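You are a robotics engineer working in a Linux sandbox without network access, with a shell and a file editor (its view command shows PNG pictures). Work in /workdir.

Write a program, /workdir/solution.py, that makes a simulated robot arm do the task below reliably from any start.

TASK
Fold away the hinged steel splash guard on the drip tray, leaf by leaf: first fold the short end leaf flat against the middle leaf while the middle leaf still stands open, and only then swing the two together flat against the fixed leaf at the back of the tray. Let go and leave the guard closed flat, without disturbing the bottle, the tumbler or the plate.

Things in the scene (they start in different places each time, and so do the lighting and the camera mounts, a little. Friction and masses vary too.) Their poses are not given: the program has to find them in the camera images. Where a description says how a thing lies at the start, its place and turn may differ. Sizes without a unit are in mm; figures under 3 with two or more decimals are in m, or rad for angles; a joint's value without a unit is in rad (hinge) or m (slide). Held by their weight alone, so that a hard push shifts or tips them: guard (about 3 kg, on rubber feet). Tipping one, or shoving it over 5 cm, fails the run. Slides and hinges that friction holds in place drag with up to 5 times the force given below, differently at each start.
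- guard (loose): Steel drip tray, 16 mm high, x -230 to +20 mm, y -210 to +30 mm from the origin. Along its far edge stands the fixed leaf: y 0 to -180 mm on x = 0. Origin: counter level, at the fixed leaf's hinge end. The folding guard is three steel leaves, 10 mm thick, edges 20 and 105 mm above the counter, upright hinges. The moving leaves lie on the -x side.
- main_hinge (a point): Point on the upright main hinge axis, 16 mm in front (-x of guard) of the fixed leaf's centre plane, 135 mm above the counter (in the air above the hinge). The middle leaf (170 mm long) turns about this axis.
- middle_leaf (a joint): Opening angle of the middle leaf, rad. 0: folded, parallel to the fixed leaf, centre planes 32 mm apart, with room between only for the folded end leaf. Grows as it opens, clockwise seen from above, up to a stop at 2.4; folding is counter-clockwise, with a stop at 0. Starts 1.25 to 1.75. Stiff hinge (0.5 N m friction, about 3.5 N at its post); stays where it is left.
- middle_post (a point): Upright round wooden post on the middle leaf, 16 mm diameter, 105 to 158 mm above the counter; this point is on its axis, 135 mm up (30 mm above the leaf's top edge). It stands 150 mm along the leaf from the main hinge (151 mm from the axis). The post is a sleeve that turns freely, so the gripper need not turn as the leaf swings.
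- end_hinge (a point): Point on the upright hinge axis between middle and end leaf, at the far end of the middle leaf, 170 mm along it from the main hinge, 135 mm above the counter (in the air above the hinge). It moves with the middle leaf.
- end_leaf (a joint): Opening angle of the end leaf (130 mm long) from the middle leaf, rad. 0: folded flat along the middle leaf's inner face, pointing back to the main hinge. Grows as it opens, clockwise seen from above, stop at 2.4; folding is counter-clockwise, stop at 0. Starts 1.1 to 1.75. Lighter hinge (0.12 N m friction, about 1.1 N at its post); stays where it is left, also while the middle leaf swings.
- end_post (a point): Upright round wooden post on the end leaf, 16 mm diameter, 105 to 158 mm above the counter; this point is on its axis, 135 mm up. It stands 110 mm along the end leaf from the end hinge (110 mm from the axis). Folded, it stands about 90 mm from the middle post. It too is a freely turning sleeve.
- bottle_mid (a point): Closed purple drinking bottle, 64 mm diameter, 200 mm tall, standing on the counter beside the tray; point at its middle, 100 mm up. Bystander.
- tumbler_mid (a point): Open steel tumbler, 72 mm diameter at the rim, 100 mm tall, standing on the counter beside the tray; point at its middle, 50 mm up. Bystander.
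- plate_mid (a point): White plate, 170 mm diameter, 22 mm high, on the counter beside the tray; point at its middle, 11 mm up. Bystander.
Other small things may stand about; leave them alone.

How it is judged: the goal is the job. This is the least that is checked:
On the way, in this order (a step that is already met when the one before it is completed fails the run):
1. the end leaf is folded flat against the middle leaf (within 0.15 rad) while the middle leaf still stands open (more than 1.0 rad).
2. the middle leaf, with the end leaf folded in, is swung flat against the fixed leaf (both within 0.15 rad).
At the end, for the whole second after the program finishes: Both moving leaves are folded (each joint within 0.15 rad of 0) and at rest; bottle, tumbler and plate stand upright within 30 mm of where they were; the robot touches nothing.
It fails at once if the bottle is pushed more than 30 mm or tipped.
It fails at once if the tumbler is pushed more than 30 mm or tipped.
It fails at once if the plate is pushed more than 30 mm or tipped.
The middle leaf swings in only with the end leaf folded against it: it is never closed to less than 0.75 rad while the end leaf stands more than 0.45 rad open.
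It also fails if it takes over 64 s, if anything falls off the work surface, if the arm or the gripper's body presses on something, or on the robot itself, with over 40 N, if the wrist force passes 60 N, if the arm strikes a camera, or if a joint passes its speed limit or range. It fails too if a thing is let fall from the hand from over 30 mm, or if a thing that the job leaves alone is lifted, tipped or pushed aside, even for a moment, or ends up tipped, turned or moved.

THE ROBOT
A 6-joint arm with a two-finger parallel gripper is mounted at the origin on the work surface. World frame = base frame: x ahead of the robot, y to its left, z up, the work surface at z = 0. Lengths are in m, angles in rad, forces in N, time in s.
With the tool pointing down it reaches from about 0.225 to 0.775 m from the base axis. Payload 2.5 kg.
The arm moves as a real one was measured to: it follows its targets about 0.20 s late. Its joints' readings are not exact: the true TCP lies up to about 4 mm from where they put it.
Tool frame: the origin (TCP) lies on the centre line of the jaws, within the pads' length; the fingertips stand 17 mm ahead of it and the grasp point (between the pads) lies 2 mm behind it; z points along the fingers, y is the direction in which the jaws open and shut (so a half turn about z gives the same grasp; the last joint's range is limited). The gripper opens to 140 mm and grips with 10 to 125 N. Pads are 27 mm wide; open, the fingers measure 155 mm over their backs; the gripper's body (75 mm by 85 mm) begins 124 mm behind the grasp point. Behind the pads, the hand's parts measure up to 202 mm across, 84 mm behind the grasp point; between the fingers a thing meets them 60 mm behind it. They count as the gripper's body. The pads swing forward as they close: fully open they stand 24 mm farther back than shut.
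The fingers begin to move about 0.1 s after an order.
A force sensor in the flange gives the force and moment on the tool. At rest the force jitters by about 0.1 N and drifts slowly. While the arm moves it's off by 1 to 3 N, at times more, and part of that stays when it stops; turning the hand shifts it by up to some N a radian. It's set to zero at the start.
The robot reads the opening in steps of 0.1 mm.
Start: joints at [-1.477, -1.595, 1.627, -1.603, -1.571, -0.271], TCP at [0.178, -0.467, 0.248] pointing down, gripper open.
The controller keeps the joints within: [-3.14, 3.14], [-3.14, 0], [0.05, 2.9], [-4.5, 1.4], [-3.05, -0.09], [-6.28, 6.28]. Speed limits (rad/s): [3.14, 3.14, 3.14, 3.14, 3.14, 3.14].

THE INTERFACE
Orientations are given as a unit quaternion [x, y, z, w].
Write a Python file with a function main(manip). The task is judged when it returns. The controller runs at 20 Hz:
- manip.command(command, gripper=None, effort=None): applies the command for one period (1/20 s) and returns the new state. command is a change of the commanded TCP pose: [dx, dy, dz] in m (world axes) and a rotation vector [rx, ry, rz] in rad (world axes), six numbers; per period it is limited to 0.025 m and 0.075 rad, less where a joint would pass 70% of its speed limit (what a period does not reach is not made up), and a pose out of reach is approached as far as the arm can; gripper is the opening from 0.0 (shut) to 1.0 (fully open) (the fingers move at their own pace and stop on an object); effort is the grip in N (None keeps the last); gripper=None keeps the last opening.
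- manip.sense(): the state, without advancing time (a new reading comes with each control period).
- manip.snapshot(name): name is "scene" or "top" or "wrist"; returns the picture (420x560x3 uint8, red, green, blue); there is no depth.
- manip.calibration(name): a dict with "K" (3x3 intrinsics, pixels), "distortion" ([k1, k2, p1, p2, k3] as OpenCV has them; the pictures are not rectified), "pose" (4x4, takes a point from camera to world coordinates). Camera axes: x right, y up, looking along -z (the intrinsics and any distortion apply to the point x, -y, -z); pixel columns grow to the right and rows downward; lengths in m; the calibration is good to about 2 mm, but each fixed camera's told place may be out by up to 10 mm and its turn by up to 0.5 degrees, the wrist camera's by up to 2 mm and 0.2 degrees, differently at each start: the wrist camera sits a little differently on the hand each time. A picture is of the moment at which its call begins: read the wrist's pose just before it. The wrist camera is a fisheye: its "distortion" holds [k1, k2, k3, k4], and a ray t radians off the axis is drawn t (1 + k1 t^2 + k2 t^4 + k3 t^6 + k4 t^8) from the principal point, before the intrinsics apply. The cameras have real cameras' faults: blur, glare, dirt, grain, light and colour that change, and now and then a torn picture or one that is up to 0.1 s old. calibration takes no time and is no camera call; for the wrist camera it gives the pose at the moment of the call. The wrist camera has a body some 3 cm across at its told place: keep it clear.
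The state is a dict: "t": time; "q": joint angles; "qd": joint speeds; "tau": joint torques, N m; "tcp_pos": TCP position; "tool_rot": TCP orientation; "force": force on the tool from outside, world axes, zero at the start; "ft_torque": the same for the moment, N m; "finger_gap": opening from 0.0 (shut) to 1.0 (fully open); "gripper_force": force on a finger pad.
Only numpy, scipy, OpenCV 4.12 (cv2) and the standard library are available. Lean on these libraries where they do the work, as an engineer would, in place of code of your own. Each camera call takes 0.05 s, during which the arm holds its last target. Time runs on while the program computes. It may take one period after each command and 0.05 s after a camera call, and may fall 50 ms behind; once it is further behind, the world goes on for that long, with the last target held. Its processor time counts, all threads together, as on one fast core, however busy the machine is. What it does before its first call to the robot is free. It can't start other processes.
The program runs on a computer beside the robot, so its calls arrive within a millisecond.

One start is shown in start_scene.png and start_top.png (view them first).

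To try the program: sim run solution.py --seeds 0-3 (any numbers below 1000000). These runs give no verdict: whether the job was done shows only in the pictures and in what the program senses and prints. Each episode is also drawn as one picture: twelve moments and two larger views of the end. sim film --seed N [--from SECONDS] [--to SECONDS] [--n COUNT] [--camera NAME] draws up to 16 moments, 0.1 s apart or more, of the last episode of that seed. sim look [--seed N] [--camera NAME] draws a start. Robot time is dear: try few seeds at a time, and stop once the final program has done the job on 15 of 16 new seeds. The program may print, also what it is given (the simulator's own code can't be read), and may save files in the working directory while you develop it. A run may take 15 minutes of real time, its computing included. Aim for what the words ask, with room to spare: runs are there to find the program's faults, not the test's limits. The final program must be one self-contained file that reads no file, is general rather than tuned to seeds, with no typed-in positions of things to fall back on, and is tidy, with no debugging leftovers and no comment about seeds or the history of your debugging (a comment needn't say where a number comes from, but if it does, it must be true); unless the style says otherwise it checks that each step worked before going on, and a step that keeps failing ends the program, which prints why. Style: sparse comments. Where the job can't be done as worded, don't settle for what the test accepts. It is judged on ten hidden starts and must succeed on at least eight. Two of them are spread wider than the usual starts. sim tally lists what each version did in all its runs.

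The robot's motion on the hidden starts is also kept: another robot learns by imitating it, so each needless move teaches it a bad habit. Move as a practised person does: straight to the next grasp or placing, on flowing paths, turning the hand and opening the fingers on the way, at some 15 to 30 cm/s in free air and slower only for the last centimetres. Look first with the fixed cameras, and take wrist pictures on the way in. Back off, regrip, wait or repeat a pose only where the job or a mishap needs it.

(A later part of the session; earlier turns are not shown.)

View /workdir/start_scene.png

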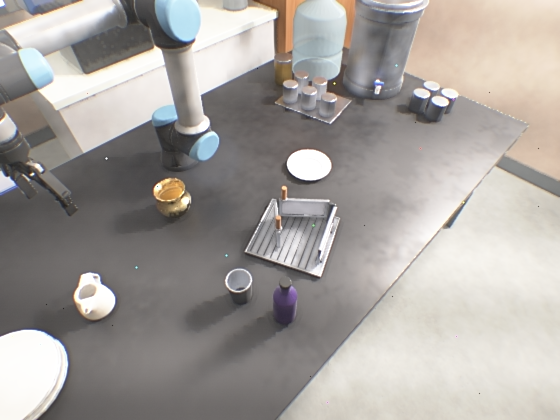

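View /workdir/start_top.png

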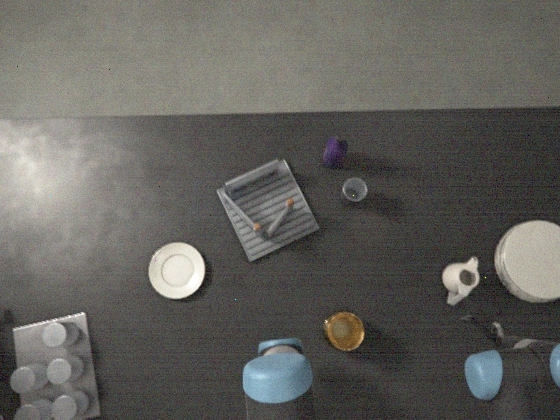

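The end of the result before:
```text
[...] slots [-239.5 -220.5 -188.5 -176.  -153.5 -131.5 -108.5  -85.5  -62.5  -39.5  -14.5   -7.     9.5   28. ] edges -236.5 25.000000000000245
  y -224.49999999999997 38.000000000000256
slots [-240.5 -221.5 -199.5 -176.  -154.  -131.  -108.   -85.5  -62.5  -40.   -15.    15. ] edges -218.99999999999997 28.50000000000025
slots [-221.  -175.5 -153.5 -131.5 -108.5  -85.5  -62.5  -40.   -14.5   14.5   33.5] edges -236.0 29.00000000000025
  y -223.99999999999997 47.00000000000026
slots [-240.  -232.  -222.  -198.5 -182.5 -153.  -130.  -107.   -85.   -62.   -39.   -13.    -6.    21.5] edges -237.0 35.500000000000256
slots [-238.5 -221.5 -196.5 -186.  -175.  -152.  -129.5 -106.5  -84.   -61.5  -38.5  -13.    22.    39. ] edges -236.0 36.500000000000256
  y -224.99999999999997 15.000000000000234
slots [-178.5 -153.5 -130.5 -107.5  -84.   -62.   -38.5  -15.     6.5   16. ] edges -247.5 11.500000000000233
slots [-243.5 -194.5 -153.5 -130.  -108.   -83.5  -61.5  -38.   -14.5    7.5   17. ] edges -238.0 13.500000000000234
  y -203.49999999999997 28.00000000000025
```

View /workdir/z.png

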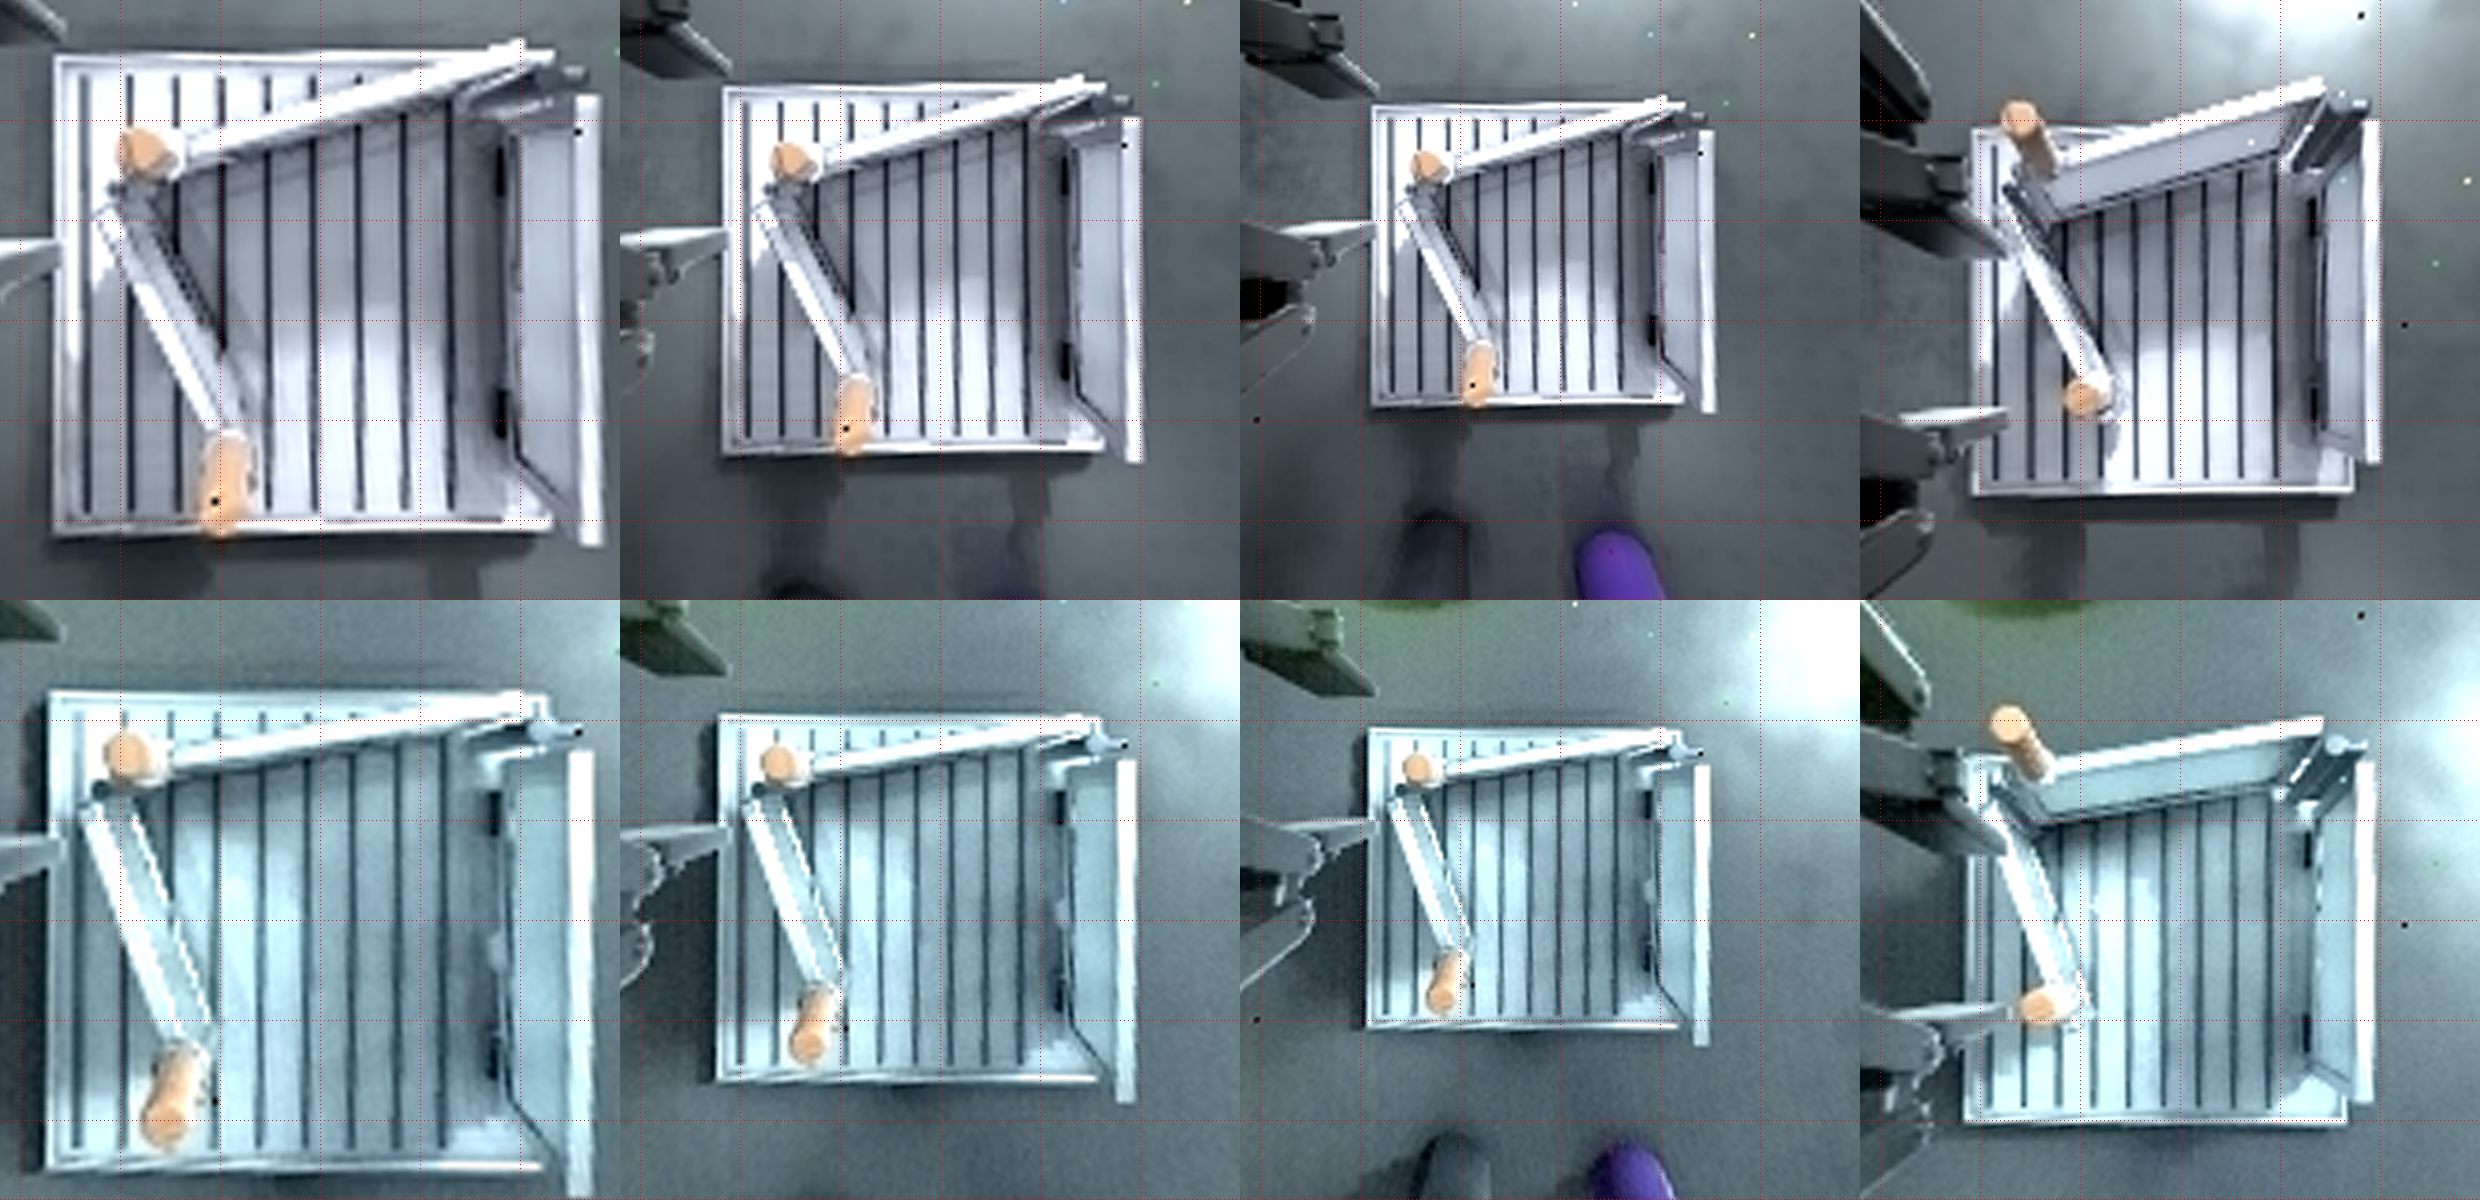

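```bash
cd /workdir; cat > per.py <<'E'
"""Fold the splash guard: end leaf first, then both leaves against the fixed one.

A guard state is [x, y, yaw, middle leaf angle, end leaf angle].
"""
import cv2
import numpy as np
from scipy.optimize import least_squares
from scipy.spatial.transform import Rotation

cv2.setNumThreads(1)

MIDDLE, END = 0, 1
TRAY_X, TRAY_Y, TRAY_Z = (-0.230, 0.020), (-0.210, 0.030), 0.016
SLOT_X = np.linspace(-0.214, -0.0315, 9)
SLOT_Y = (-0.195, 0.015)
LEAF_Z = (0.020, 0.105)
POST_Z, POST_RADIUS = 0.135, 0.008


def rot(angle):
    c, s = np.cos(angle), np.sin(angle)
    return np.array([[c, -s], [s, c]])


def to_world(guard, points):
    return guard[:2] + np.asarray(points) @ rot(guard[2]).T


def on_middle(guard, points):
    """World position of points given about the main hinge, as they lie when folded."""
    return to_world(guard, [-0.016, 0.0] + np.asarray(points) @ rot(-guard[3]).T)


def on_end(guard, points):
    """The same about the end hinge."""
    return on_middle(guard, [-0.008, -0.170] + np.asarray(points) @ rot(-guard[4]).T)


def hinges(guard):
    return np.array([on_middle(guard, [0, 0]), on_end(guard, [0, 0])])


def posts(guard):
    return np.array([on_middle(guard, [-0.016, -0.150]), on_end(guard, [0.008, 0.110])])


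def leaves(guard):
    return [to_world(guard, [[0, 0], [0, -0.180]]),
            on_middle(guard, [[-0.016, 0], [-0.016, -0.170]]),
            on_end(guard, [[0.008, 0], [0.008, 0.130]])]


class View:
    """A picture redrawn as a map of the plane of the tray's top."""

    def __init__(self, image, calibration, centre, size, step, fisheye=False):
        pose = np.asarray(calibration["pose"])
        self.eye, self.step = pose[:3, 3], step
        self.corner = np.asarray(centre) - size / 2
        self.blind = []
        to_ray = np.array([[step, 0, self.corner[0] - self.eye[0]],
                           [0, step, self.corner[1] - self.eye[1]],
                           [0, 0, TRAY_Z - self.eye[2]]])
        to_map = np.linalg.inv(np.diag([1, -1, -1]) @ pose[:3, :3].T @ to_ray)
        make_maps = (cv2.fisheye if fisheye else cv2).initUndistortRectifyMap
        maps = make_maps(np.asarray(calibration["K"]), np.asarray(calibration["distortion"]),
                         np.eye(3), to_map, (round(size / step),) * 2, cv2.CV_32FC1)
        flat = cv2.remap(image, *maps, cv2.INTER_LINEAR, borderMode=cv2.BORDER_REPLICATE)
        flat = flat.astype(np.float32)
        self.grey = cv2.transform(flat, np.full((1, 3), 1 / 3))
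        self.wood = cv2.GaussianBlur(flat[..., 0] - flat[..., 2], (0, 0), 0.002 / step)

    def scale(self, z):
        return (self.eye[2] - TRAY_Z) / (self.eye[2] - z)

    def pixel(self, xy, z=TRAY_Z):
        return (self.eye[:2] + (xy - self.eye[:2]) * self.scale(z) - self.corner) / self.step

    def place(self, pixel, z):
        return self.eye[:2] + (self.corner + pixel * self.step - self.eye[:2]) / self.scale(z)

    def sample(self, layer, xy, z=TRAY_Z):
        return cv2.remap(layer, self.pixel(xy, z).astype(np.float32), None, cv2.INTER_LINEAR)

    def mask(self, outlines, margin):
        mask = np.zeros(self.grey.shape, np.uint8)
        for outline in outlines:
            hull = cv2.convexHull(np.round(outline).astype(np.int32))
            cv2.fillConvexPoly(mask, hull, 1)
            cv2.polylines(mask, [hull], True, 1, max(1, round(2 * margin / self.step)))
        return mask


def find_tray(view):
    """Search the whole map for the tray's slots and outline; returns [x, y, yaw]."""
    step, half = 0.004, 34
    grey = cv2.GaussianBlur(view.grey, (0, 0), 0.002 / view.step)
    n = round(len(grey) * view.step / step)
    middle = np.array([np.mean(TRAY_X), np.mean(TRAY_Y)])
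    xs, ys = middle[:, None] + np.arange(-half, half + 1) * step

    def spike(axis, at):
        return np.clip(1 - abs(axis - at) / step, 0, 1)

    def span(axis, limits):
        inside = (axis > limits[0]) & (axis < limits[1])
        return inside / inside.sum()

    def cue(image, kx, ky):
        response = cv2.sepFilter2D(image, -1, np.array(kx), np.array(ky))
        return response / (abs(response) + 12)

    along, rise, dip = [0.2] * 5, [-1.0, 0, 1.0], [0.5, -1.0, 0.5]
    slots = sum(spike(xs, x) for x in SLOT_X) / 3
    sides = spike(ys, TRAY_Y[0]) - 0.5 * spike(ys, TRAY_Y[1])
    best_score, best = -np.inf, None
    for yaw in np.arange(-1.1, 1.11, 0.04):
        linear = rot(yaw) * step / view.step
        warp = np.c_[linear, len(grey) / 2 - linear @ [n / 2, n / 2]]
        turned = cv2.warpAffine(grey, warp, (n, n), flags=cv2.INTER_LINEAR | cv2.WARP_INVERSE_MAP,
                                borderMode=cv2.BORDER_REPLICATE)
        score = (cv2.sepFilter2D(cue(turned, dip, along), -1, slots, span(ys, SLOT_Y))
                 + cv2.sepFilter2D(cue(turned, rise, along), -1, spike(xs, TRAY_X[0]), span(ys, TRAY_Y))
                 + cv2.sepFilter2D(cue(turned, along, rise), -1, span(xs, TRAY_X), sides))
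        _, peak, _, at = cv2.minMaxLoc(score)
        if peak > best_score:
            origin = view.place(warp @ [*at, 1], TRAY_Z) - rot(yaw) @ middle
            best_score, best = peak, np.array([*origin, yaw])
    return best


def find_leaves(view, tray):
    """Search for the leaf angles that put both posts on wood; the tray may be a slot out."""
    spots = (cv2.GaussianBlur(view.wood, (0, 0), 0.005 / view.step)
             - cv2.GaussianBlur(view.wood, (0, 0), 0.015 / view.step))
    spots = np.sqrt(np.maximum(spots, 0))
    ends = np.arange(0.7, 2.2, 0.04)
    end_posts = np.array([posts(np.r_[0, 0, 0, 0, b])[END] for b in ends]) - hinges(np.zeros(5))[MIDDLE]
    best_score, best = -np.inf, None
    for shift in np.array([0, -1, 1]) * (SLOT_X[1] - SLOT_X[0]):
        for a in np.arange(0.9, 2.2, 0.03):
            guard = np.r_[to_world(tray, [shift, 0]), tray[2], a, 0]
            points = np.vstack([posts(guard)[MIDDLE], on_middle(guard, end_posts)])
            wood = view.sample(spots, points[None], POST_Z)[0]
            score = (wood[0] + wood[1:].max()) * (0.9 if shift else 1.0)
            if score > best_score:
                best_score, best = score, np.r_[guard[:4], ends[wood[1:].argmax()]]
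    return best


def spot_post(view, expected, reach):
    """Position of the wooden post within reach of the expected place, or None."""
    scale = view.scale(POST_Z)
    width = 2 * POST_RADIUS * scale
    length = view.step * np.linalg.norm(view.pixel(expected, 0.158) - view.pixel(expected, 0.112))
    area = (np.pi / 4 * width + length) * width / view.step ** 2
    centre = view.pixel(expected, POST_Z)
    half = int((reach * scale + length / 2 + width) / view.step)
    low = np.round(centre).astype(int) - half
    if low.min() < 0 or low.max() + 2 * half >= len(view.wood):
        return None
    patch = view.wood[low[1]:low[1] + 2 * half + 1, low[0]:low[0] + 2 * half + 1]
    patch = patch - np.median(patch)
    peak = cv2.blur(patch, (3, 3)).max()
    if peak < 15:
        return None
    count, labels, stats, _ = cv2.connectedComponentsWithStats((patch > 0.4 * peak).astype(np.uint8))
    label = 1 + stats[1:, cv2.CC_STAT_AREA].argmax()
    if not 0.5 < stats[label, cv2.CC_STAT_AREA] / area < 2.2:
        return None
    blob = labels == label
    hidden = view.mask(view.blind, 0)[low[1]:low[1] + 2 * half + 1, low[0]:low[0] + 2 * half + 1]
    found = view.place(low + np.argwhere(blob).mean(0)[::-1], POST_Z)
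    if hidden[blob].mean() > 0.2 or np.linalg.norm(found - expected) > reach:
        return None
    return found


def tray_marks():
    """Points on the slots and the outline: place, inward normal and whether it is a slot."""
    ys, xs = np.linspace(-0.185, 0.005, 10), np.linspace(-0.215, 0.005, 16)
    marks = np.array([(x, y, 1, 0, 1) for x in SLOT_X for y in ys]
                     + [(TRAY_X[0], y, 1, 0, 0) for y in ys]
                     + [(x, TRAY_Y[0], 0, 1, 0) for x in xs]
                     + [(x, TRAY_Y[1], 0, -1, 0) for x in xs])
    return marks[:, :2], marks[:, 2:4], marks[:, 4] > 0


MARKS, MARK_NORMALS, MARK_IS_SLOT = tray_marks()


def spot_marks(view, guard, reach):
    """Indices of the marks in sight and where each was found along its normal."""
    points, normals = to_world(guard, MARKS), MARK_NORMALS @ rot(guard[2]).T
    shadows = [np.vstack([view.pixel(leaf, z) for z in LEAF_Z]) for leaf in leaves(guard)]
    hidden = view.sample(view.mask(shadows + view.blind, 0.012), points[None])[0] > 0
    tick, wide = 0.0005, 8
    offsets = np.arange(-round(reach / tick) - wide, round(reach / tick) + wide + 1) * tick
    rays = points[:, None] + offsets[:, None] * normals[:, None]
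    along = (normals @ rot(np.pi / 2).T)[:, None]
    profile = np.mean([view.sample(view.grey, rays + s * along) for s in np.linspace(-0.007, 0.007, 5)], 0)
    profile = cv2.GaussianBlur(profile, (9, 1), 2)
    before, at, after = profile[:, :-2 * wide], profile[:, wide:-wide], profile[:, 2 * wide:]
    rise = profile[:, wide + 4:4 - wide] - profile[:, wide - 4:-4 - wide]
    response = np.where(MARK_IS_SLOT[:, None], (before + after) / 2 - at - abs(before - after) / 4, rise)
    best = response.argmax(1)
    seen = np.flatnonzero(~hidden & (response.max(1) > 4) & (best > 0) & (best < at.shape[1] - 1))
    return seen, rays[seen, best[seen] + wide]


def fit_guard(view, guard, reach):
    """Refine a state from one view. Returns (state, which posts were seen), or None."""
    spotted = [spot_post(view, p, reach) for p in posts(guard)]
    seen = np.array([p is not None for p in spotted])
    found = np.array([p for p in spotted if p is not None]).reshape(-1, 2)
    state = guard.copy()
    for mark_reach in (0.010, 0.006):
        index, places = spot_marks(view, state, mark_reach)

        def errors(s):
            marks = (((places - s[:2]) @ rot(s[2]) - MARKS[index]) * MARK_NORMALS[index]).sum(1)
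            return np.r_[marks, 2 * (posts(s)[seen] - found).ravel(), 0.002 * (s[3:] - guard[3:])] * 1000

        state = least_squares(errors, state, loss="soft_l1", x_scale=[1, 1, 8, 8, 8], ftol=1e-3).x
    agree = index[abs(errors(state)[:len(index)]) < 2.5]
    slots, sides = MARK_IS_SLOT[agree].sum(), np.count_nonzero(MARK_NORMALS[agree, 1])
    miss = np.linalg.norm(posts(state)[seen] - found, axis=1).max(initial=0)
    global DBG; DBG=(int(slots),int(sides),(posts(state)[seen] - found)@rot(state[2])*1e3,found,index,errors(state)[:len(index)])
    if slots < 15 or sides < 5 or miss > 0.007:
        return None
    return state, seen
E
cat > tp.py <<'E'
import per,pickle,glob,time,sys
from per import *
np.set_printoptions(precision=3,suppress=True,linewidth=170)
def draw(v,g):
    c=v.pixel(to_world(g,[-.105,-.09]));k=v.step/.0014
    M=np.array([[k,0,180-k*c[0]],[0,k,180-k*c[1]]])
    im=cv2.warpAffine(np.dstack([v.grey-v.wood/2,v.grey,v.grey+v.wood/2]).clip(0,255).astype(np.uint8),M,(360,360),flags=cv2.INTER_CUBIC)
    def dot(p,z,col):
        for q in v.pixel(p,z): cv2.circle(im,tuple(np.round(M@[*q,1]).astype(int).tolist()),1,col,-1)
    dot(to_world(g,MARKS),TRAY_Z,(0,0,255));dot(posts(g),.158,(255,0,0));dot(hinges(g),.105,(0,255,0))
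    for l in leaves(g): dot(np.linspace(*l,8),.105,(255,0,255))
    for o in v.blind: cv2.polylines(im,[cv2.convexHull((o@M[:,:2].T+M[:,2]).astype(np.int32))],True,(0,255,255))
    return im[::-1]
def sheet(I,n=6,f='z.png'):
    while len(I)%n:I.append(I[0]*0)
    cv2.imwrite(f,np.vstack([np.hstack(I[i:i+n]) for i in range(0,len(I),n)]))
if __name__=='__main__':
  I=[]
  for f in sorted(glob.glob('d/[gw]*.pkl')):
    d=pickle.load(open(f,'rb'))
    for n in('top','scene'):
        t=time.time();v=View(np.median(d[n][1],0).astype(np.uint8),d[n][0],[.53,0],1.1,.0025)
        tr=find_tray(v);t1=time.time();g=find_leaves(v,tr);t2=time.time();r=fit_guard(v,g,.015)
        print(f,n,g,r and r[0],per.DBG[:2],per.DBG[2].ravel().round(1),'%.2f %.2f %.3f'%(t1-t,t2-t1,time.time()-t2))
        if r:g=r[0]
        I.append(draw(v,g))
    for w in d.get('w',[]):
        t=time.time();v=View(w[1],w[0],to_world(g,[-.105,-.09]),.6,.002,True);r=fit_guard(v,g,.025)
        print('   w',r and r[0],per.DBG[:2],per.DBG[2].ravel().round(1),per.DBG[3].ravel()*1e3,'%.3f'%(time.time()-t))
        if r:g=r[0]
        I.append(draw(v,g))
  sheet(I)
E
python3 tp.py
```

View /workdir/z.png

```text
d/g000.pkl top [ 0.725  0.053 -0.3    1.65   1.7  ] [ 0.724  0.05  -0.298  1.671  1.67 ] (75, 17) [-2.7 -1.9 -0.1  1.5] 0.55 0.02 0.020
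d/g000.pkl scene [ 0.708  0.05  -0.3    1.68   1.9  ] None (65, 16) [ 8.8 -6.7  0.1  0.2] 0.45 0.01 0.015
d/g001.pkl top [0.626 0.078 0.1   1.53  1.58 ] [0.625 0.077 0.105 1.551 1.561] (69, 19) [-2.1 -0.3  0.   0.4] 0.48 0.02 0.013
d/g001.pkl scene [0.59  0.082 0.1   1.62  1.46 ] [0.59  0.081 0.114 1.62  1.46 ] (64, 16) [] 0.45 0.01 0.014
d/g003.pkl top [ 0.603  0.074 -0.22   1.53   1.34 ] [ 0.601  0.072 -0.214  1.557  1.317] (71, 18) [-2.5 -0.8 -0.1  0.4] 0.55 0.02 0.022
d/g003.pkl scene [ 0.573  0.082 -0.18   1.65   1.26 ] [ 0.576  0.08  -0.202  1.65   1.26 ] (55, 16) [] 0.58 0.02 0.019
d/g004.pkl top [ 0.63  -0.014 -0.34   1.71   1.34 ] [ 0.63  -0.018 -0.364  1.701  1.331] (79, 17) [-1.4 -1.  -0.3  1.2] 0.39 0.01 0.013
d/g004.pkl scene [ 0.624 -0.012 -0.34   1.74   1.3  ] [ 0.625 -0.011 -0.361  1.691  1.22 ] (53, 18) [-0. -0.] 0.37 0.02 0.023
d/g005.pkl top [ 0.705 -0.096 -0.46   1.77   1.46 ] [ 0.706 -0.102 -0.484  1.761  1.479] (81, 17) [-1.1 -0.9  0.1  0.6] 0.39 0.01 0.012
d/g005.pkl scene [ 0.69  -0.084 -0.46   1.8    1.42 ] [ 0.691 -0.085 -0.48   1.77   1.383] (60, 18) [-0.  0.] 0.38 0.01 0.015
d/g006.pkl top [0.664 0.277 0.14  1.41  1.66 ] [0.664 0.273 0.124 1.411 1.623] (67, 22) [-3.3 -1.7  0.   0.5] 0.36 0.01 0.013
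d/g006.pkl scene [0.659 0.281 0.14  1.56  1.62 ] [0.662 0.279 0.114 1.56  1.62 ] (66, 15) [] 0.34 0.01 0.010
d/g007.pkl top [0.696 0.09  0.06  1.26  1.34 ] [0.694 0.093 0.079 1.264 1.334] (64, 30) [-4.3 -2.2 -0.1  0.3] 0.44 0.01 0.011
d/g007.pkl scene [0.693 0.089 0.1   1.38  1.3  ] [0.693 0.09  0.101 1.317 1.305] (55, 17) [ 1.5 -4.2 -0.2  1.3] 0.41 0.02 0.017
d/g008.pkl top [0.61  0.141 0.62  1.62  1.66 ] [0.614 0.14  0.603 1.602 1.695] (71, 19) [-2.3  0.8  0.   0.1] 0.42 0.02 0.017
d/g008.pkl scene [0.651 0.185 0.62  2.19  1.86 ] [0.652 0.183 0.617 2.19  1.86 ] (74, 13) [] 0.40 0.02 0.012
d/g009.pkl top [ 0.64   0.037 -0.22   1.32   1.7  ] [ 0.64   0.035 -0.229  1.316  1.694] (67, 18) [-0.5  0.8  0.1 -0.5] 0.42 0.02 0.030
d/g009.pkl scene [ 0.646  0.027 -0.22   1.38   1.78 ] [ 0.646  0.028 -0.225  1.349  1.714] (47, 18) [ 4.6 -0.5 -0.   0.5] 0.40 0.01 0.019
d/g010.pkl top [ 0.629  0.104 -0.18   1.5    1.14 ] [ 0.631  0.104 -0.18   1.507  1.166] (70, 22) [-2.2 -1.1 -0.3  1.3] 0.38 0.02 0.015
d/g010.pkl scene [ 0.616  0.114 -0.18   1.59   1.1  ] None (50, 16) [-10.   -1.6] 0.40 0.02 0.017
d/w6023.pkl top [0.601 0.135 0.26  1.29  1.38 ] [0.599 0.135 0.263 1.285 1.367] (69, 30) [-3.1 -2.2 -0.1  0.2] 0.40 0.01 0.019
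d/w6023.pkl scene [0.594 0.141 0.3   1.41  1.3  ] [0.6   0.14  0.271 1.336 1.355] (57, 17) [ 1.5  0.8  0.1 -0.2] 0.38 0.02 0.025
   w [0.596 0.139 0.265 1.336 1.323] (66, 16) [-0.9 -0.2 -0.1  0.1] [441.98   77.094 496.372 -26.255] 0.024
   w [0.597 0.139 0.267 1.305 1.385] (65, 21) [ 1.1 -4.1 -0.1  1.4] [441.676  76.367 497.514 -33.786] 0.015
   w [0.597 0.14  0.267 1.304 1.392] (62, 19) [ 2.2 -5.7 -0.1  1.5] [440.373  77.793 497.181 -34.112] 0.012
   w [0.597 0.14  0.267 1.29  1.388] (62, 28) [ 2.1 -1.6 -0.2  1. ] [442.826  71.881 500.269 -34.528] 0.015
   w [0.598 0.139 0.264 1.306 1.401] (53, 17) [0. 0.] [496.247 -33.3  ] 0.017
d/w7074.pkl top [ 0.689  0.073 -0.18   1.38   1.34 ] [ 0.691  0.071 -0.19   1.396  1.349] (68, 29) [-4.4 -1.3 -0.1  0.5] 0.48 0.02 0.022
d/w7074.pkl scene [ 0.703  0.054 -0.18   1.47   1.42 ] [ 0.704  0.055 -0.18   1.419  1.37 ] (47, 17) [-0.  -0.3 -0.1  0.3] 0.52 0.02 0.022
   w [ 0.695  0.054 -0.183  1.456  1.319] (74, 16) [-1.1 -1.7 -0.8  3.8] [532.543  84.519 522.858 -37.126] 0.032
   w [ 0.697  0.053 -0.185  1.417  1.373] (66, 17) [ 0.5 -3.3 -0.2  1. ] [532.128  80.035 522.144 -41.501] 0.026
   w [ 0.697  0.054 -0.184  1.412  1.397] (64, 16) [ 0.6 -3.7 -0.2  1. ] [532.082  80.016 520.286 -42.208] 0.020
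   w [ 0.698  0.053 -0.183  1.401  1.381] (61, 29) [ 1.9 -1.9 -0.1  0.6] [530.971  76.539 523.87  -43.746] 0.026
   w [ 0.697  0.053 -0.181  1.417  1.389] (57, 14) [ 0. -0.] [520.973 -41.347] 0.024
```

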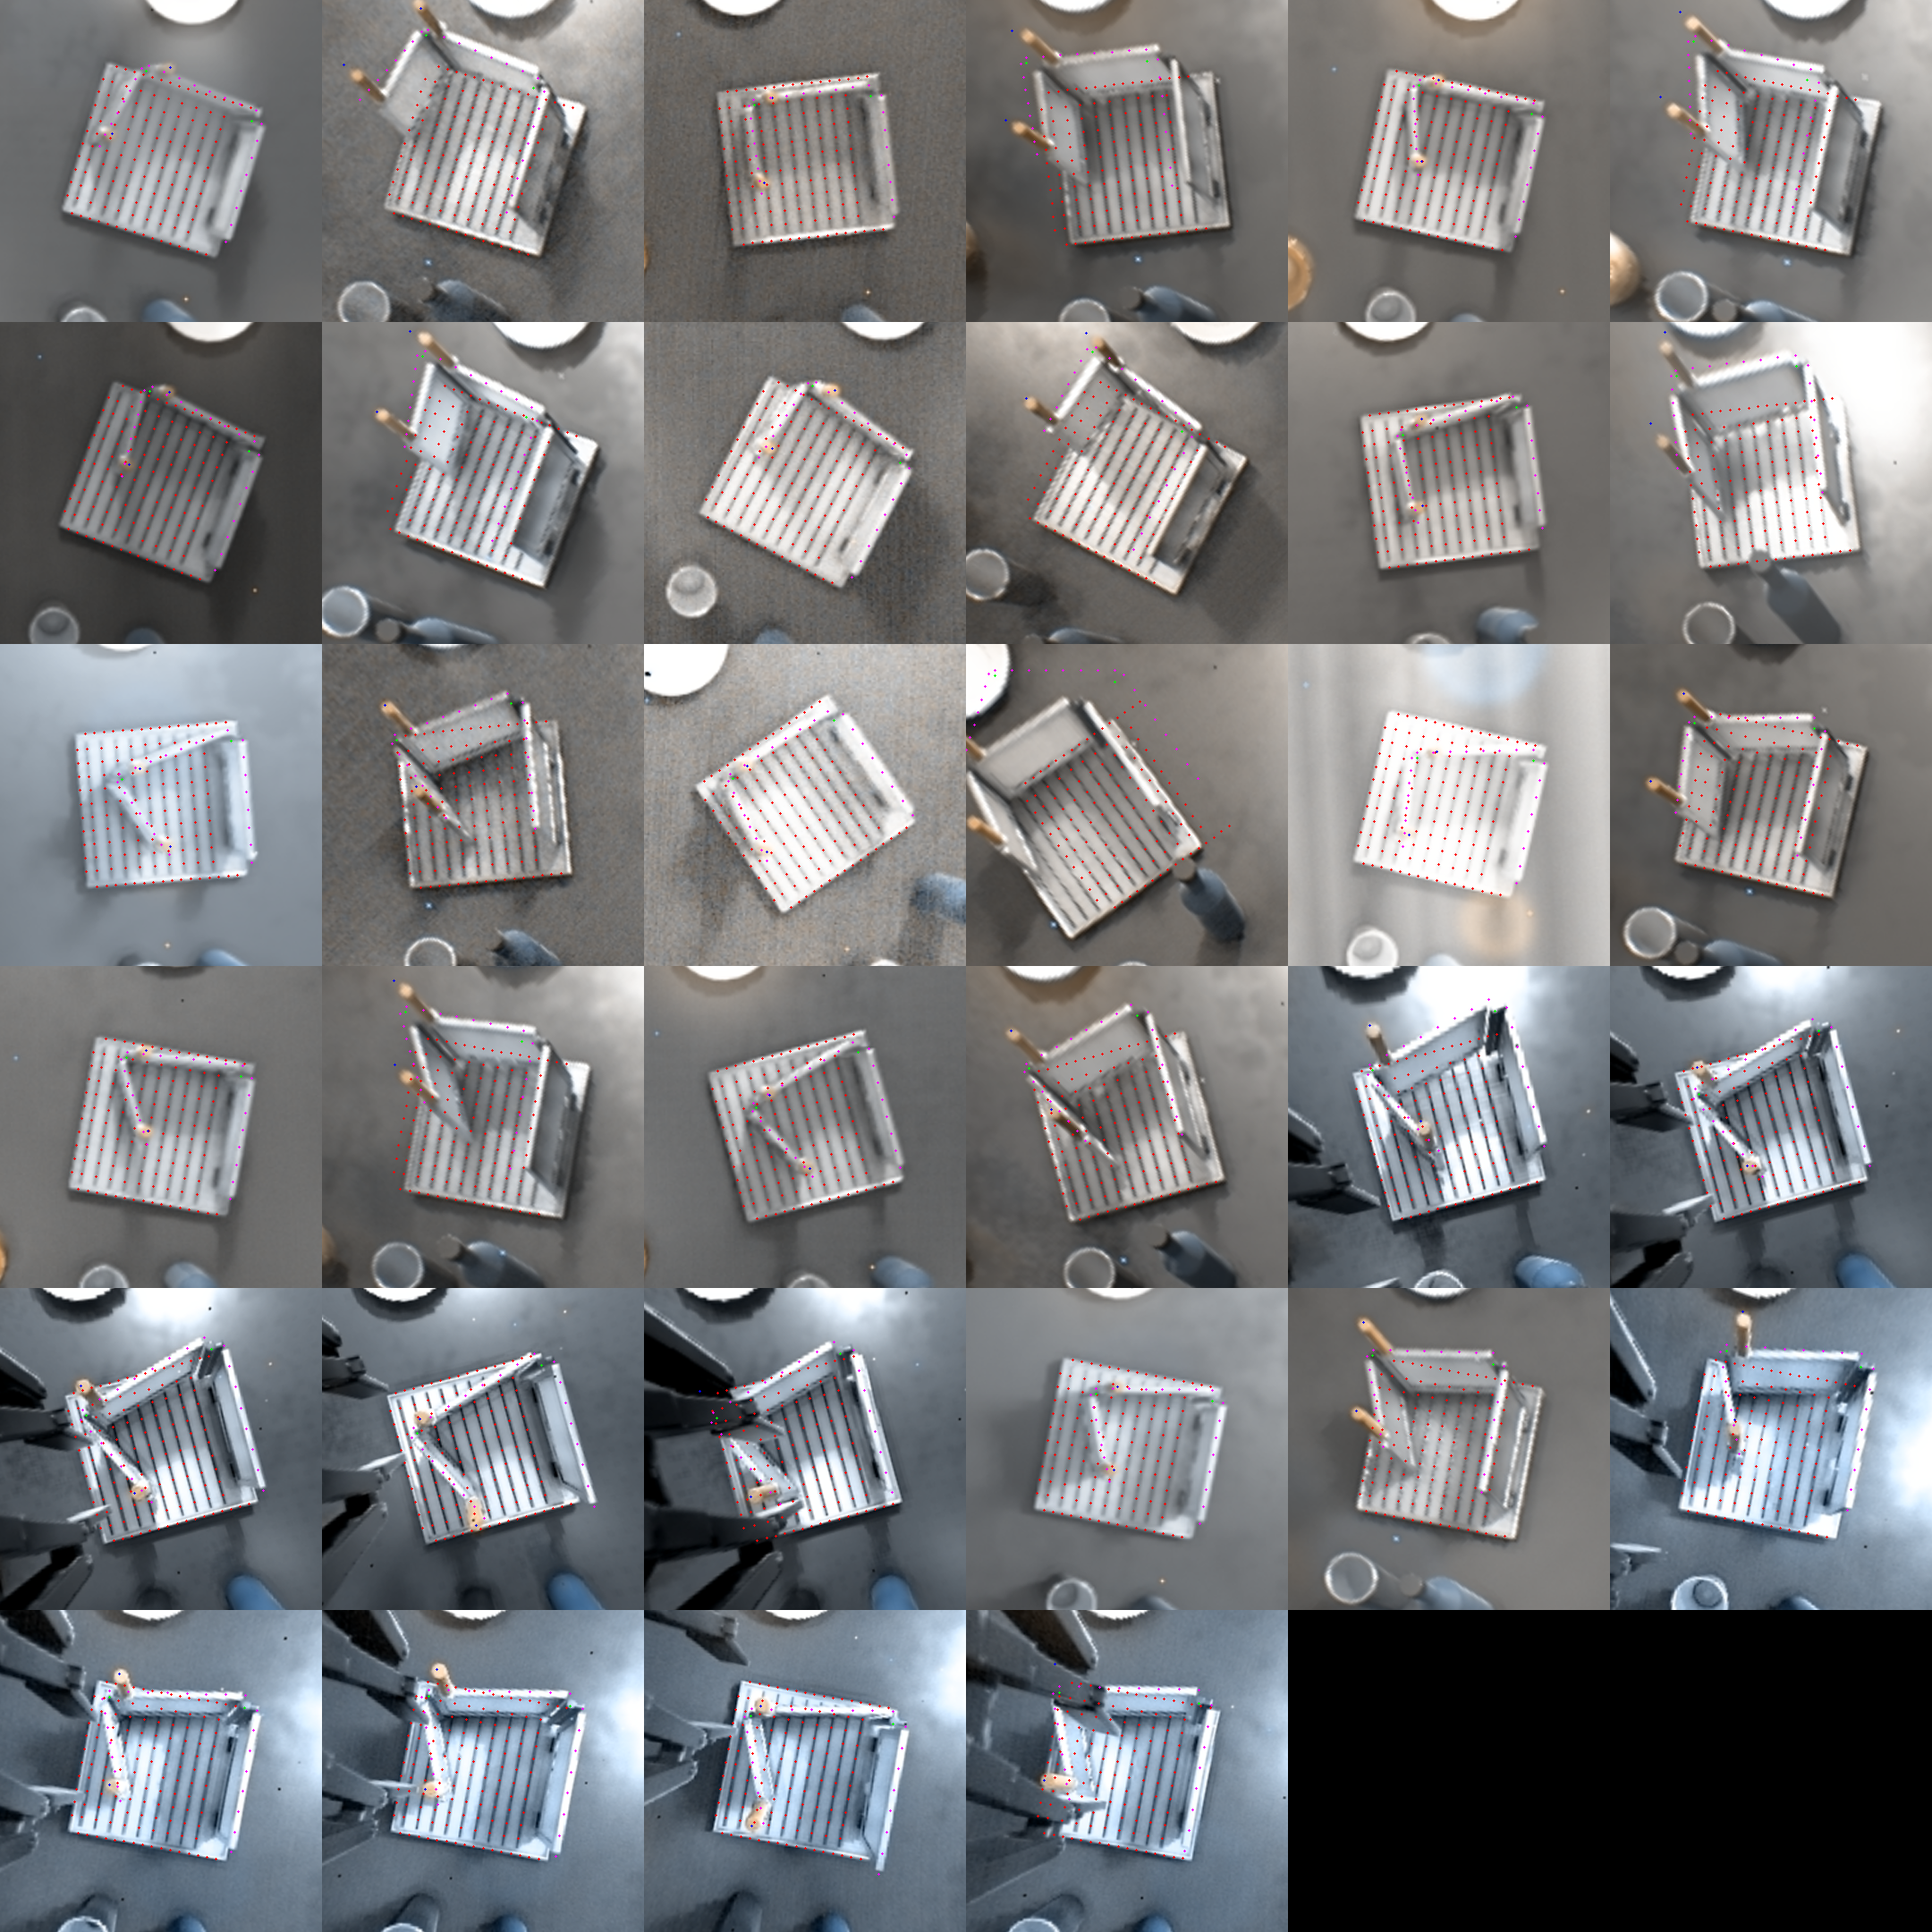

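```bash
cd /workdir; python3 - <<'E'
s=open('per.py').read()
a=s.index('def spot_post');b=s.index('def tray_marks')
s=s[:a]+'''def spot_post(view, expected, reach):
    """Position of the wooden post within reach of the expected place, or None."""
    cap = view.pixel(expected, POST_TOP)
    radius = POST_RADIUS * view.scale(POST_TOP) / view.step
    axis = cap - view.pixel(expected, POST_FOOT)
    length = np.linalg.norm(axis)
    half = int(reach * view.scale(POST_TOP) / view.step + length / 2 + 2 * radius)
    low = np.round(cap - axis / 2).astype(int) - half
    if low.min() < 0 or low.max() + 2 * half >= len(view.wood):
        return None
    window = np.s_[low[1]:low[1] + 2 * half + 1, low[0]:low[0] + 2 * half + 1]
    patch = view.wood[window] - np.median(view.wood[window])
    peak = cv2.blur(patch, (3, 3)).max()
    if peak < 15:
        return None
    _, labels, stats, _ = cv2.connectedComponentsWithStats((patch > 0.45 * peak).astype(np.uint8))
    blob = np.argwhere(labels == 1 + stats[1:, cv2.CC_STAT_AREA].argmax())[:, ::-1] + low
    disc = np.pi * radius ** 2
    if not 0.5 * disc < len(blob) < 2.2 * (disc + 2 * radius * length):
        return None
    # The blob's far end is half of the post's top face, whose height is known.
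    half_cap = blob[np.argsort(-blob @ axis)[:round(disc / 2)]]
    found = view.place(half_cap.mean(0) - axis / length * 4 * radius / (3 * np.pi), POST_TOP)
    hidden = view.sample(view.mask(view.blind, 0.004), found[None, None], POST_TOP).item()
    return None if hidden or np.linalg.norm(found - expected) > reach else found


'''+s[b:]
s=s.replace("POST_Z, POST_RADIUS = 0.135, 0.008","POST_FOOT, POST_TOP, POST_RADIUS = 0.115, 0.158, 0.008")
s=s.replace("points[None], POST_Z)","points[None], POST_TOP - 0.012)").replace("[0, -1, 1]","[0, -1, 1, -2, 2]")
open('per.py','w').write(s)
E
python3 tp.py
```

```text
d/g000.pkl top [ 0.725  0.053 -0.3    1.65   1.7  ] [ 0.724  0.05  -0.297  1.664  1.689] (75, 17) [ 0.2 -0.9  0.1  0.5] 0.76 0.03 0.036
d/g000.pkl scene [ 0.708  0.05  -0.3    1.68   1.78 ] [ 0.708  0.053 -0.295  1.666  1.727] (64, 16) [ 2.7 -4.   0.1  0.2] 0.57 0.04 0.027
d/g001.pkl top [0.626 0.078 0.1   1.53  1.58 ] [0.624 0.077 0.107 1.551 1.568] (67, 19) [ 0.1 -0.   0.   0. ] 0.46 0.03 0.019
d/g001.pkl scene [0.613 0.085 0.1   1.56  1.62 ] [0.612 0.083 0.117 1.56  1.574] (61, 17) [ 2.2 -1.1  0.1  0.6] 0.45 0.03 0.021
d/g003.pkl top [ 0.603  0.074 -0.22   1.53   1.34 ] [ 0.601  0.072 -0.214  1.555  1.328] (71, 18) [-0.6 -0.2 -0.   0.2] 0.48 0.03 0.024
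d/g003.pkl scene [ 0.596  0.077 -0.18   1.59   1.38 ] [ 0.598  0.075 -0.201  1.577  1.362] (56, 16) [ 5.6 -1.1 -0.   0.3] 0.57 0.04 0.023
d/g004.pkl top [ 0.63  -0.014 -0.34   1.71   1.34 ] [ 0.63  -0.018 -0.363  1.697  1.344] (78, 17) [ 0.4 -1.1 -0.1  0.5] 0.57 0.04 0.022
d/g004.pkl scene [ 0.645 -0.019 -0.34   1.71   1.42 ] [ 0.646 -0.019 -0.359  1.685  1.369] (59, 18) [ 1.9  0.6  0.  -0.2] 0.58 0.05 0.029
d/g005.pkl top [ 0.705 -0.096 -0.46   1.74   1.5  ] [ 0.706 -0.102 -0.484  1.759  1.495] (81, 17) [-0.2 -0.2  0.   0.2] 0.58 0.04 0.022
d/g005.pkl scene [ 0.71  -0.094 -0.46   1.77   1.58 ] [ 0.711 -0.095 -0.479  1.739  1.542] (61, 18) [ 1.5 -1.1  0.   0. ] 0.57 0.04 0.023
d/g006.pkl top [0.664 0.277 0.14  1.41  1.66 ] [0.664 0.273 0.125 1.404 1.66 ] (68, 26) [ 0. -0. -0.  0.] 0.56 0.04 0.026
d/g006.pkl scene [0.659 0.281 0.14  1.5   1.62 ] [0.662 0.28  0.116 1.424 1.657] (61, 15) [ 1.6 -1.4  0.1  1.4] 0.57 0.04 0.022
d/g007.pkl top [0.696 0.09  0.06  1.26  1.34 ] [0.694 0.093 0.079 1.278 1.341] (65, 30) [-1.8 -0.1 -0.   0.1] 0.65 0.04 0.019
d/g007.pkl scene [0.693 0.089 0.1   1.35  1.3  ] [0.693 0.09  0.097 1.283 1.332] (51, 17) [-1.6 -1.9 -0.1  0.3] 0.57 0.03 0.022
d/g008.pkl top [0.61  0.141 0.62  1.62  1.66 ] [0.614 0.14  0.604 1.604 1.709] (72, 18) [-1.1  1.5 -0.8 -1.5] 0.55 0.04 0.022
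d/g008.pkl scene [0.595 0.145 0.62  1.65  1.7  ] [0.597 0.144 0.614 1.626 1.681] (80, 15) [ 2.1 -2.3  0.9  1.6] 0.52 0.04 0.024
d/g009.pkl top [ 0.64   0.037 -0.22   1.32   1.7  ] [ 0.64   0.036 -0.228  1.325  1.685] (66, 17) [ 1.9  2.2  0.2 -1.2] 0.60 0.04 0.029
d/g009.pkl scene [ 0.646  0.027 -0.22   1.35   1.74 ] [ 0.646  0.028 -0.224  1.333  1.706] (44, 18) [ 1.4  0.1 -0.   0.1] 0.59 0.04 0.030
d/g010.pkl top [ 0.629  0.104 -0.18   1.5    1.18 ] [ 0.631  0.104 -0.18   1.507  1.177] (70, 22) [-0.4  0.   0.  -0. ] 0.58 0.04 0.027
d/g010.pkl scene [ 0.639  0.11  -0.18   1.53   1.22 ] [ 0.637  0.112 -0.17   1.523  1.208] (51, 16) [ 4.4 -1.5 -0.1  0.4] 0.59 0.05 0.026
d/w6023.pkl top [0.601 0.135 0.26  1.29  1.38 ] [0.598 0.135 0.263 1.298 1.368] (70, 30) [-1.5 -0.5 -0.1  0.2] 0.54 0.04 0.043
d/w6023.pkl scene [0.594 0.141 0.3   1.35  1.34 ] [0.6   0.14  0.271 1.304 1.374] (57, 17) [ 0.2  0.1  0.  -0.1] 0.67 0.04 0.027
   w [0.596 0.139 0.264 1.3   1.367] (63, 17) [-0.7 -0.4 -0.1  0.2] [444.014  72.23  498.623 -32.265] 0.029
   w [0.597 0.139 0.266 1.295 1.381] (62, 21) [-1.4 -0.4 -0.1  0.1] [445.736  72.238 499.091 -32.983] 0.027
   w [0.597 0.139 0.266 1.294 1.371] (62, 20) [-1.3  0.3  0.  -0.1] [445.96   71.632 500.031 -32.018] 0.023
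   w [0.597 0.14  0.266 1.298 1.37 ] (62, 28) [-2.2  0.8  0.1 -0.4] [447.207  71.746 499.876 -31.416] 0.022
   w [0.598 0.139 0.264 1.296 1.375] (51, 18) [0. 0.] [500.315 -32.476] 0.025
d/w7074.pkl top [ 0.689  0.073 -0.18   1.41   1.34 ] [ 0.691  0.071 -0.19   1.398  1.381] (68, 29) [-0.4  1.3  0.2 -0.6] 0.57 0.04 0.028
d/w7074.pkl scene [ 0.725  0.05  -0.18   1.32   1.46 ] [ 0.727  0.051 -0.181  1.32   1.46 ] (43, 16) [] 0.57 0.04 0.022
   w [ 0.718  0.049 -0.186  1.32   1.46 ] (57, 16) [] [] 0.033
   w [ 0.72   0.049 -0.186  1.32   1.46 ] (59, 19) [] [] 0.027
   w [ 0.72   0.05  -0.185  1.32   1.46 ] (54, 18) [] [] 0.023
   w None (58, 27) [20.3  3.7] [534.629  75.022] 0.026
   w [ 0.72   0.049 -0.185  1.32   1.46 ] (55, 15) [] [] 0.022
```

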